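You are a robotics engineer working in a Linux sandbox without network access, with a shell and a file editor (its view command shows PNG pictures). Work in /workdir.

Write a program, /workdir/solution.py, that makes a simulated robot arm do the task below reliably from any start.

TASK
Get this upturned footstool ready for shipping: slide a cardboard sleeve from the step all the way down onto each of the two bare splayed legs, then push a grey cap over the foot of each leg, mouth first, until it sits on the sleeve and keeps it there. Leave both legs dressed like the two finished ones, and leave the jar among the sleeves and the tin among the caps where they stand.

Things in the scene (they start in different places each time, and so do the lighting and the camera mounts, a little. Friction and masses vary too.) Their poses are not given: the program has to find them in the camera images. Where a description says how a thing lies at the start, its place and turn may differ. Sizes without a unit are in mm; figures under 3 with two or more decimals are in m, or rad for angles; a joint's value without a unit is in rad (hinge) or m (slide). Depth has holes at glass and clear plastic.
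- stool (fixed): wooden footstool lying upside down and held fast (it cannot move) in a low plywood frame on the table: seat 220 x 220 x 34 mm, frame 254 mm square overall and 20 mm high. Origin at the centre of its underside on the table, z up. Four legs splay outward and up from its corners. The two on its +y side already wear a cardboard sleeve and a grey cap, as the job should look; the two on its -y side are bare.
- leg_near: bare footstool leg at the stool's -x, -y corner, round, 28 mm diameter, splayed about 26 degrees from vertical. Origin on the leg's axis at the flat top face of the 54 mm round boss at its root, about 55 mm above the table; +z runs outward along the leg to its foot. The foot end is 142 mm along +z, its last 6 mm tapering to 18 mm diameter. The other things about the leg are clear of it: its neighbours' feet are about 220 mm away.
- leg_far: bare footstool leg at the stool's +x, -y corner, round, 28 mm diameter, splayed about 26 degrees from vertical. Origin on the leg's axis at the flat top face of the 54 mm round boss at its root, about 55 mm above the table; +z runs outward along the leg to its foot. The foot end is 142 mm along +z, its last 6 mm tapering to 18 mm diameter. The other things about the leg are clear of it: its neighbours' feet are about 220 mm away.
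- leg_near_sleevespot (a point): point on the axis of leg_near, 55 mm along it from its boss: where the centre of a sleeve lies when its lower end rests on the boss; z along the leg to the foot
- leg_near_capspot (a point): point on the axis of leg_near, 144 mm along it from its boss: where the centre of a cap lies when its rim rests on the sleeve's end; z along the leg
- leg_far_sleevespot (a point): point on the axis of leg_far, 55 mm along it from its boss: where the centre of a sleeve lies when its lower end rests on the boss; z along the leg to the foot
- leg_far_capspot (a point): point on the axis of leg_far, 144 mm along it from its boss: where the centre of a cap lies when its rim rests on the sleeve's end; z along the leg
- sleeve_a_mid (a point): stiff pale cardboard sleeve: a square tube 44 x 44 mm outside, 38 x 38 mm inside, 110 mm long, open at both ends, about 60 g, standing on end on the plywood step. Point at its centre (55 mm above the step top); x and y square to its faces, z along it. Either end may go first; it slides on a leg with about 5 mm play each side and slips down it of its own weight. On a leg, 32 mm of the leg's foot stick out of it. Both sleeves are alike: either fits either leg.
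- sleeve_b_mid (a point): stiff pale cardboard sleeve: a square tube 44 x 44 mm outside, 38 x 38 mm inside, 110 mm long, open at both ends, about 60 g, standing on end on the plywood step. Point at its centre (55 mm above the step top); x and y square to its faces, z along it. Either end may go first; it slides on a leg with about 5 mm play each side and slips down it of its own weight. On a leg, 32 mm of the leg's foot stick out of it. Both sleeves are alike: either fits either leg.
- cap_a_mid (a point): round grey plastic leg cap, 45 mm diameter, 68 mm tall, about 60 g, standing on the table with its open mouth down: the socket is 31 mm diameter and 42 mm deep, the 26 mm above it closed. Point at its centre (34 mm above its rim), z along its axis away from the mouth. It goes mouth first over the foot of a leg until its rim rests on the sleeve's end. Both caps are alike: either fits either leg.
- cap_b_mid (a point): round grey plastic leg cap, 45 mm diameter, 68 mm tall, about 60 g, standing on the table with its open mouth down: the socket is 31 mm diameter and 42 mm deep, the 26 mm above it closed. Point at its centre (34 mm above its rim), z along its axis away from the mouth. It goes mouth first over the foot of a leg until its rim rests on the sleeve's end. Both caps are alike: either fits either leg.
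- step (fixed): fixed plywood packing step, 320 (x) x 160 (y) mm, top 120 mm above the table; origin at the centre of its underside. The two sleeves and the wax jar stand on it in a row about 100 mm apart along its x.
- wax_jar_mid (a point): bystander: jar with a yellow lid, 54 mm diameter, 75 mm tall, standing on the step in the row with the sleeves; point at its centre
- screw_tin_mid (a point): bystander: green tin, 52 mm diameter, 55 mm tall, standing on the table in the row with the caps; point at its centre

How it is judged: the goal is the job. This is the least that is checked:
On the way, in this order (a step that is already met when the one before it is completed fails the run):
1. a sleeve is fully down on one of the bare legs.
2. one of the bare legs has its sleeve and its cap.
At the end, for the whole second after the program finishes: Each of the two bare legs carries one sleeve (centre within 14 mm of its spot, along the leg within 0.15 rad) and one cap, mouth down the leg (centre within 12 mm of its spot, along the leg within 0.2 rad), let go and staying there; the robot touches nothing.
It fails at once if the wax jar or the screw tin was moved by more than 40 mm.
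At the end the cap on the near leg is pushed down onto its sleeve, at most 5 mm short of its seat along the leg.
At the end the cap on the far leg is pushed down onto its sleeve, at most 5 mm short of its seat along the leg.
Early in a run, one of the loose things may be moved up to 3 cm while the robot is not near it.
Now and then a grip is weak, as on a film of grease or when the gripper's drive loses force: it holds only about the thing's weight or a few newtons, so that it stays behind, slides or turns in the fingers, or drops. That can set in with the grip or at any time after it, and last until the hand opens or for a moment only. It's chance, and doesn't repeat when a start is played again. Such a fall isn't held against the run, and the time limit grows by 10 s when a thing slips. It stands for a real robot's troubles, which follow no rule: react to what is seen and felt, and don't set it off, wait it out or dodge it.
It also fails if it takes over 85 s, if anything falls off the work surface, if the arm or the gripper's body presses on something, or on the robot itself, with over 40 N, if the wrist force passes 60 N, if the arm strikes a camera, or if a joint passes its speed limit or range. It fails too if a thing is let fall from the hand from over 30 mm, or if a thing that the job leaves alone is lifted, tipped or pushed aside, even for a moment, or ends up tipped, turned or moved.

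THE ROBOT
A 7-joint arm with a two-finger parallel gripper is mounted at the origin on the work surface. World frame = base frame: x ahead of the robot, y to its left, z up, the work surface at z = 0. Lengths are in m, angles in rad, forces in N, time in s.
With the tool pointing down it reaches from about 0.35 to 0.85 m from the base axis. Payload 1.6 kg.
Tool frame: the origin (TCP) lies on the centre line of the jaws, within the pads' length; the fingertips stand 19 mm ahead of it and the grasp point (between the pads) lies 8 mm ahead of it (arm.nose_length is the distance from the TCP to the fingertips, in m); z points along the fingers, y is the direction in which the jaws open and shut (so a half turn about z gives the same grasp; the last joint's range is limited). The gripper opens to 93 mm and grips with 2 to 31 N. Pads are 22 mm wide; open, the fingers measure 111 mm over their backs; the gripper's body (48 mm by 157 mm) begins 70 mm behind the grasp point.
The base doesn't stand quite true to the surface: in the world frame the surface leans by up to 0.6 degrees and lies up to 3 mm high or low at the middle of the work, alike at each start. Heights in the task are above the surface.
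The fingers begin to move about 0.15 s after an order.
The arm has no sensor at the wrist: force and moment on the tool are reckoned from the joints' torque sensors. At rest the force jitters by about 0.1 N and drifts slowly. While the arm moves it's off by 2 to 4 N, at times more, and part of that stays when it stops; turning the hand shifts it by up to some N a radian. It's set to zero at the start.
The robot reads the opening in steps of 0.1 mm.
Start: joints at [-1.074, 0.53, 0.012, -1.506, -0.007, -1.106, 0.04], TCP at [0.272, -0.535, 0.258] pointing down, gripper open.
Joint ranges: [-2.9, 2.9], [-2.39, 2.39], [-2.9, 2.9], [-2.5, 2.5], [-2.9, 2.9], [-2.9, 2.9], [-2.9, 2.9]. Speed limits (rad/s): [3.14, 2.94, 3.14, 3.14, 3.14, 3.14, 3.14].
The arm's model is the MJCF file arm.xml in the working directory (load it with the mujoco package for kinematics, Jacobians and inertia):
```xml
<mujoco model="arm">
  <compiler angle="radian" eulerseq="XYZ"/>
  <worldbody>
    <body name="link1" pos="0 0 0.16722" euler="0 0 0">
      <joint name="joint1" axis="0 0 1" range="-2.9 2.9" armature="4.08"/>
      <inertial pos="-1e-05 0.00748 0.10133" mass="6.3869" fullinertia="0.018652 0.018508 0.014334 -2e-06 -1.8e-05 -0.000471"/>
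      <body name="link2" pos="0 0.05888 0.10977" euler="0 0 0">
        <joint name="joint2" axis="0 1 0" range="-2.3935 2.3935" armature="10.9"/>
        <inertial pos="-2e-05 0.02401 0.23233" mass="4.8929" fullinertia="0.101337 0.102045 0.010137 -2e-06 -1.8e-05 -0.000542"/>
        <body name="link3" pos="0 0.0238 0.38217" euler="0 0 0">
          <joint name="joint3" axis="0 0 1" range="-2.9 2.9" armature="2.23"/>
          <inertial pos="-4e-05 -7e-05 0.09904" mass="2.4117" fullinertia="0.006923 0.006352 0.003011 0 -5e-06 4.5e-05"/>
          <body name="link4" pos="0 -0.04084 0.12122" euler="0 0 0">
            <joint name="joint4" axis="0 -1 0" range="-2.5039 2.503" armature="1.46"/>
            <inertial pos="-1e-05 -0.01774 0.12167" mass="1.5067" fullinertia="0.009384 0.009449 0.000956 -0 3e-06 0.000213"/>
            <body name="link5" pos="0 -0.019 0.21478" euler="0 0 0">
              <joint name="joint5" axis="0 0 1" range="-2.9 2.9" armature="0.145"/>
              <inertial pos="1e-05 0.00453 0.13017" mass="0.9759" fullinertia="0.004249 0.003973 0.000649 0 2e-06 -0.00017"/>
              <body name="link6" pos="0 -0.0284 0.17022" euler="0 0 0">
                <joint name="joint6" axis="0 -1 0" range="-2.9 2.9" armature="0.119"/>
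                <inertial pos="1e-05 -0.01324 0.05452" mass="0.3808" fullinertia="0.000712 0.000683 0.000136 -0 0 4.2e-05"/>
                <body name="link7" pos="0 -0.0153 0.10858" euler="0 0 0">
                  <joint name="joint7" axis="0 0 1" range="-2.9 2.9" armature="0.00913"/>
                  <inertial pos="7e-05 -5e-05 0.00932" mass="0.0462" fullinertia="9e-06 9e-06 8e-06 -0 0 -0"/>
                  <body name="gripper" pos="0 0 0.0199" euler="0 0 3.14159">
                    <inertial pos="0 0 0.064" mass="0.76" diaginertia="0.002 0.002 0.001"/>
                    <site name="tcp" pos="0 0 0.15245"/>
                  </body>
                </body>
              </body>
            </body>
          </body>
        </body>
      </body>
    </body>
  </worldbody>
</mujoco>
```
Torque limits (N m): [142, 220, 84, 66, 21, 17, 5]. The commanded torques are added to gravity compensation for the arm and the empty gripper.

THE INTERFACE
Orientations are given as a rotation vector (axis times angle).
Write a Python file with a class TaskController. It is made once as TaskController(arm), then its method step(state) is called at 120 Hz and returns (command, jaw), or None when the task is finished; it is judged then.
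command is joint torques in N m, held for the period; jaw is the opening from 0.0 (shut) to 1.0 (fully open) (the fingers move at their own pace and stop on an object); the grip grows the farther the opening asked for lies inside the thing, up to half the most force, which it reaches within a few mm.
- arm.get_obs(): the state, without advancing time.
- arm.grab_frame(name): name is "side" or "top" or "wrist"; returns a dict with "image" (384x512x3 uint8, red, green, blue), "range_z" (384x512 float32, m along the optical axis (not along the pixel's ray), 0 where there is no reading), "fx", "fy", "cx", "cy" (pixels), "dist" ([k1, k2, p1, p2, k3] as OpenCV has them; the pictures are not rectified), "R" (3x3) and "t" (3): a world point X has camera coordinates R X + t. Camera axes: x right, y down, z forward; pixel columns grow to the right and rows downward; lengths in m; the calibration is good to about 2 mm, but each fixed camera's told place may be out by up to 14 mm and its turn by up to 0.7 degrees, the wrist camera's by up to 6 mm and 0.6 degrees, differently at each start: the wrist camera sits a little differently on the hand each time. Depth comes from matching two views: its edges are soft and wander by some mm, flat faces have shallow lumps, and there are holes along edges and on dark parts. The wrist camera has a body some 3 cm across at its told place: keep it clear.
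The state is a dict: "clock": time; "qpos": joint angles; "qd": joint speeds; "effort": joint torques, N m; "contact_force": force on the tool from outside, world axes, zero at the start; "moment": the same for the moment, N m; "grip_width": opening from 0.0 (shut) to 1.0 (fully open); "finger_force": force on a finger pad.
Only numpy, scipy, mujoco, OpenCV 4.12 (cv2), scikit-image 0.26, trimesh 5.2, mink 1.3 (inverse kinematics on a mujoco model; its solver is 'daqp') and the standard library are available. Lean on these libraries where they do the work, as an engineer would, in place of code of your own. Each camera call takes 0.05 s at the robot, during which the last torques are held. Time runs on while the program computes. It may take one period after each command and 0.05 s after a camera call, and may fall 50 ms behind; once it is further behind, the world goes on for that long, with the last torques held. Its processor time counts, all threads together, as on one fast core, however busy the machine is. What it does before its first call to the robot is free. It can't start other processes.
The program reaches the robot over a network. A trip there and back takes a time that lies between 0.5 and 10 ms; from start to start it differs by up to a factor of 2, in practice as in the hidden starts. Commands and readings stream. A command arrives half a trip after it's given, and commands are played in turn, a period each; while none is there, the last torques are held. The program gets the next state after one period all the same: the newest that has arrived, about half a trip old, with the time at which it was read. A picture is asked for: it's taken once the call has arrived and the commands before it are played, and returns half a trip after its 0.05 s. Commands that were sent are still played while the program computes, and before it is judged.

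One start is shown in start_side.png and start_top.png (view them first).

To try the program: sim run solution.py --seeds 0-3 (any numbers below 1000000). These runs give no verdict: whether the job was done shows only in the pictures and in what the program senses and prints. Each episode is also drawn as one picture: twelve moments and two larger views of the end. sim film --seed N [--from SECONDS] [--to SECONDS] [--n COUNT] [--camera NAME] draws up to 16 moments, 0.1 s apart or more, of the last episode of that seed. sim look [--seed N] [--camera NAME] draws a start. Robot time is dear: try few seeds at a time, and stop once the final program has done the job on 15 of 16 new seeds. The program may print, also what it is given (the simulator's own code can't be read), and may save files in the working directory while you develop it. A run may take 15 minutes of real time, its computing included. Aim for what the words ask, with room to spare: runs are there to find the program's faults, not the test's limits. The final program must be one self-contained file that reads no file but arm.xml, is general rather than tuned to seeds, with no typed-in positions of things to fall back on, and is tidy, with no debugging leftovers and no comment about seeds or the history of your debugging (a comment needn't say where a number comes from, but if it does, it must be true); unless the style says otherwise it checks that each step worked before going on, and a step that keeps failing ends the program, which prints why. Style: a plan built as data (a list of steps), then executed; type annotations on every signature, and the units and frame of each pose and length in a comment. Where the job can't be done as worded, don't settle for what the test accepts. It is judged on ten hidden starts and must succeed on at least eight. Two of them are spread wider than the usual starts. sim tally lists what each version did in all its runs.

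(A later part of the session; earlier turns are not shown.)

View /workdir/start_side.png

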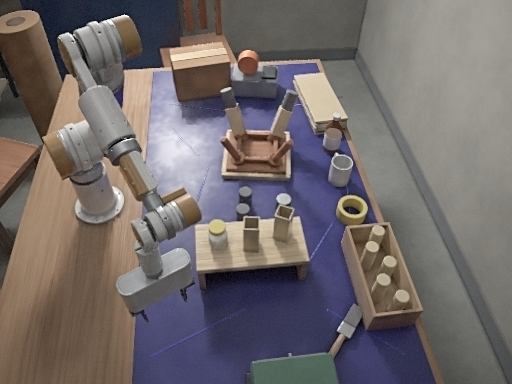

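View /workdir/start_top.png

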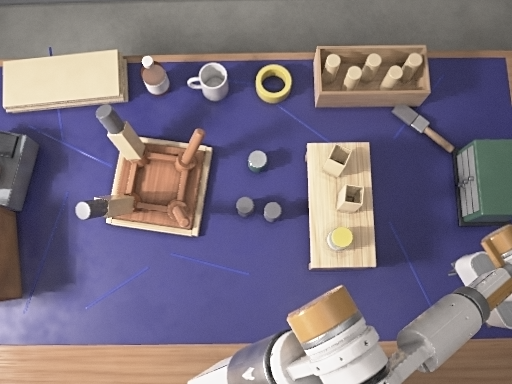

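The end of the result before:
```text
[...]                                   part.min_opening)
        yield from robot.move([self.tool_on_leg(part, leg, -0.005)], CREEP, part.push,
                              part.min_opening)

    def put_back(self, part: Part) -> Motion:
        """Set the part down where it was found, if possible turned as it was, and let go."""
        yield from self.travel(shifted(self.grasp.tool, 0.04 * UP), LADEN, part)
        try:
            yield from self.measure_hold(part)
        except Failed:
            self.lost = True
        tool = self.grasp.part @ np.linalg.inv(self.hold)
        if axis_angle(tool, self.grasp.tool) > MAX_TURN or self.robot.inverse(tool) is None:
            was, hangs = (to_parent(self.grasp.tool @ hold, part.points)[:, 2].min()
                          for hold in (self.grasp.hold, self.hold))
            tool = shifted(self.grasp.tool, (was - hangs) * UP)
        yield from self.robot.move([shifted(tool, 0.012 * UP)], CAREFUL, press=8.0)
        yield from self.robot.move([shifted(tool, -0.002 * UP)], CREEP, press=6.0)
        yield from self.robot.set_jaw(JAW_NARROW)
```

View /workdir/pics/film_47_100.png

```bash
cd /workdir && md5sum solution.py && sim run solution.py --seeds 104-107
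```

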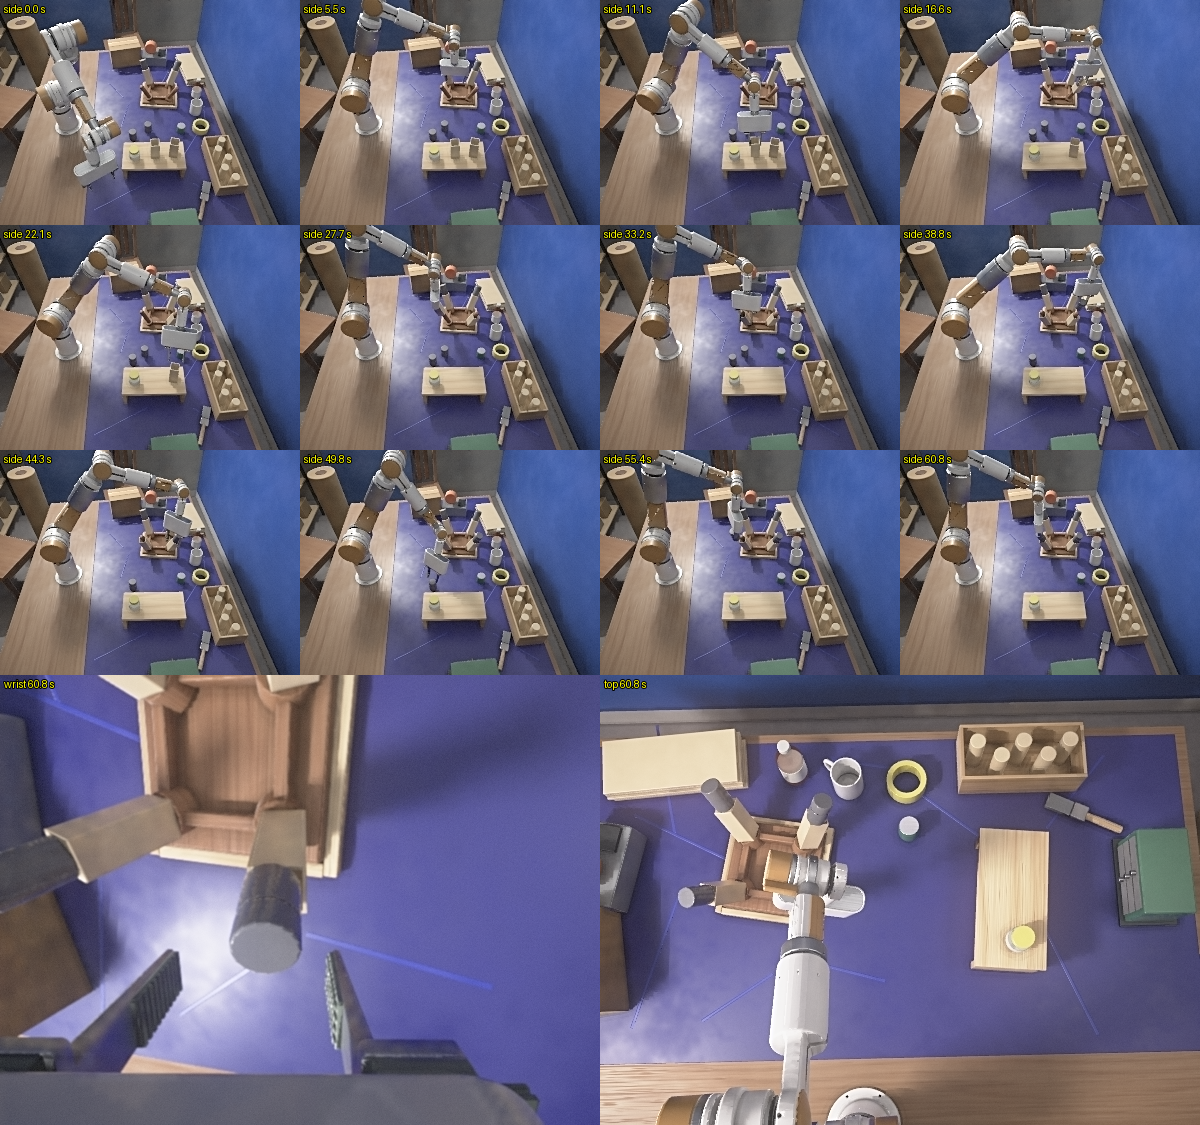

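```text
8b6a96a8df8c993112d5e3c2cfe3bcb7  solution.py
seed 104: ran (61.28 s, 0.76 s of it while the program computed)
  peaks (forces smoothed over 0.04 s; joint_speed as a share of its limit): {'wrist_N': 13.09, 'joint_speed': 0.7}
  printed:
     18.1 s  the sleeve is on the far leg, -1.4 mm from its seat and 0.02 rad off the leg's axis
     30.5 s  the sleeve is on the near leg, 2.5 mm from its seat and 0.02 rad off the leg's axis
     40.9 s  the cap is on the far leg, -0.7 mm from its seat and 0.07 rad off the leg's axis
     48.8 s  pick the cap for the near leg: it slid 1 mm and turned 0.01 rad in a grip of 9 N
     59.8 s  the cap is on the near leg, -0.5 mm from its seat and 0.09 rad off the leg's axis
     59.9 s  both legs are dressed
seed 105: ran (56.83 s, 0.62 s of it while the program computed)
  peaks (forces smoothed over 0.04 s; joint_speed as a share of its limit): {'wrist_N': 12.4, 'joint_speed': 0.7}
  printed:
     19.2 s  the sleeve is on the far leg, -0.8 mm from its seat and 0.02 rad off the leg's axis
     32.0 s  the sleeve is on the near leg, -0.5 mm from its seat and 0.03 rad off the leg's axis
     42.7 s  the cap is on the far leg, -0.7 mm from its seat and 0.02 rad off the leg's axis
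     55.4 s  the cap is on the near leg, -1.0 mm from its seat and 0.09 rad off the leg's axis
     55.4 s  both legs are dressed
seed 106: ran (53.11 s, 0.5 s of it while the program computed)
  peaks (forces smoothed over 0.04 s; joint_speed as a share of its limit): {'wrist_N': 11.01, 'joint_speed': 0.7}
  printed:
     18.6 s  the sleeve is on the far leg, -1.3 mm from its seat and 0.01 rad off the leg's axis
     30.2 s  the sleeve is on the near leg, -1.2 mm from its seat and 0.04 rad off the leg's axis
     40.7 s  the cap is on the far leg, -0.5 mm from its seat and 0.00 rad off the leg's axis
     51.6 s  the cap is on the near leg, -0.4 mm from its seat and 0.06 rad off the leg's axis
     51.7 s  both legs are dressed
seed 107: ran (59.28 s, 0.63 s of it while the program computed)
  peaks (forces smoothed over 0.04 s; joint_speed as a share of its limit): {'wrist_N': 9.84, 'joint_speed': 0.7}
  printed:
     18.7 s  the sleeve is on the far leg, -2.3 mm from its seat and 0.03 rad off the leg's axis
     30.7 s  the sleeve is on the near leg, -0.7 mm from its seat and 0.01 rad off the leg's axis
     36.8 s  pick the cap for the far leg: it slid 1 mm and turned 0.01 rad in a grip of 11 N
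     47.2 s  the cap is on the far leg, -0.6 mm from its seat and 0.01 rad off the leg's axis
     57.8 s  the cap is on the near leg, -1.1 mm from its seat and 0.06 rad off the leg's axis
     57.9 s  both legs are dressed
seed 104 drawn, picture: /workdir/pics/film_51_104.png
seed 105 drawn, picture: /workdir/pics/film_51_105.png
seed 106 drawn, picture: /workdir/pics/film_51_106.png
seed 107 drawn, picture: /workdir/pics/film_51_107.png
4 run
```

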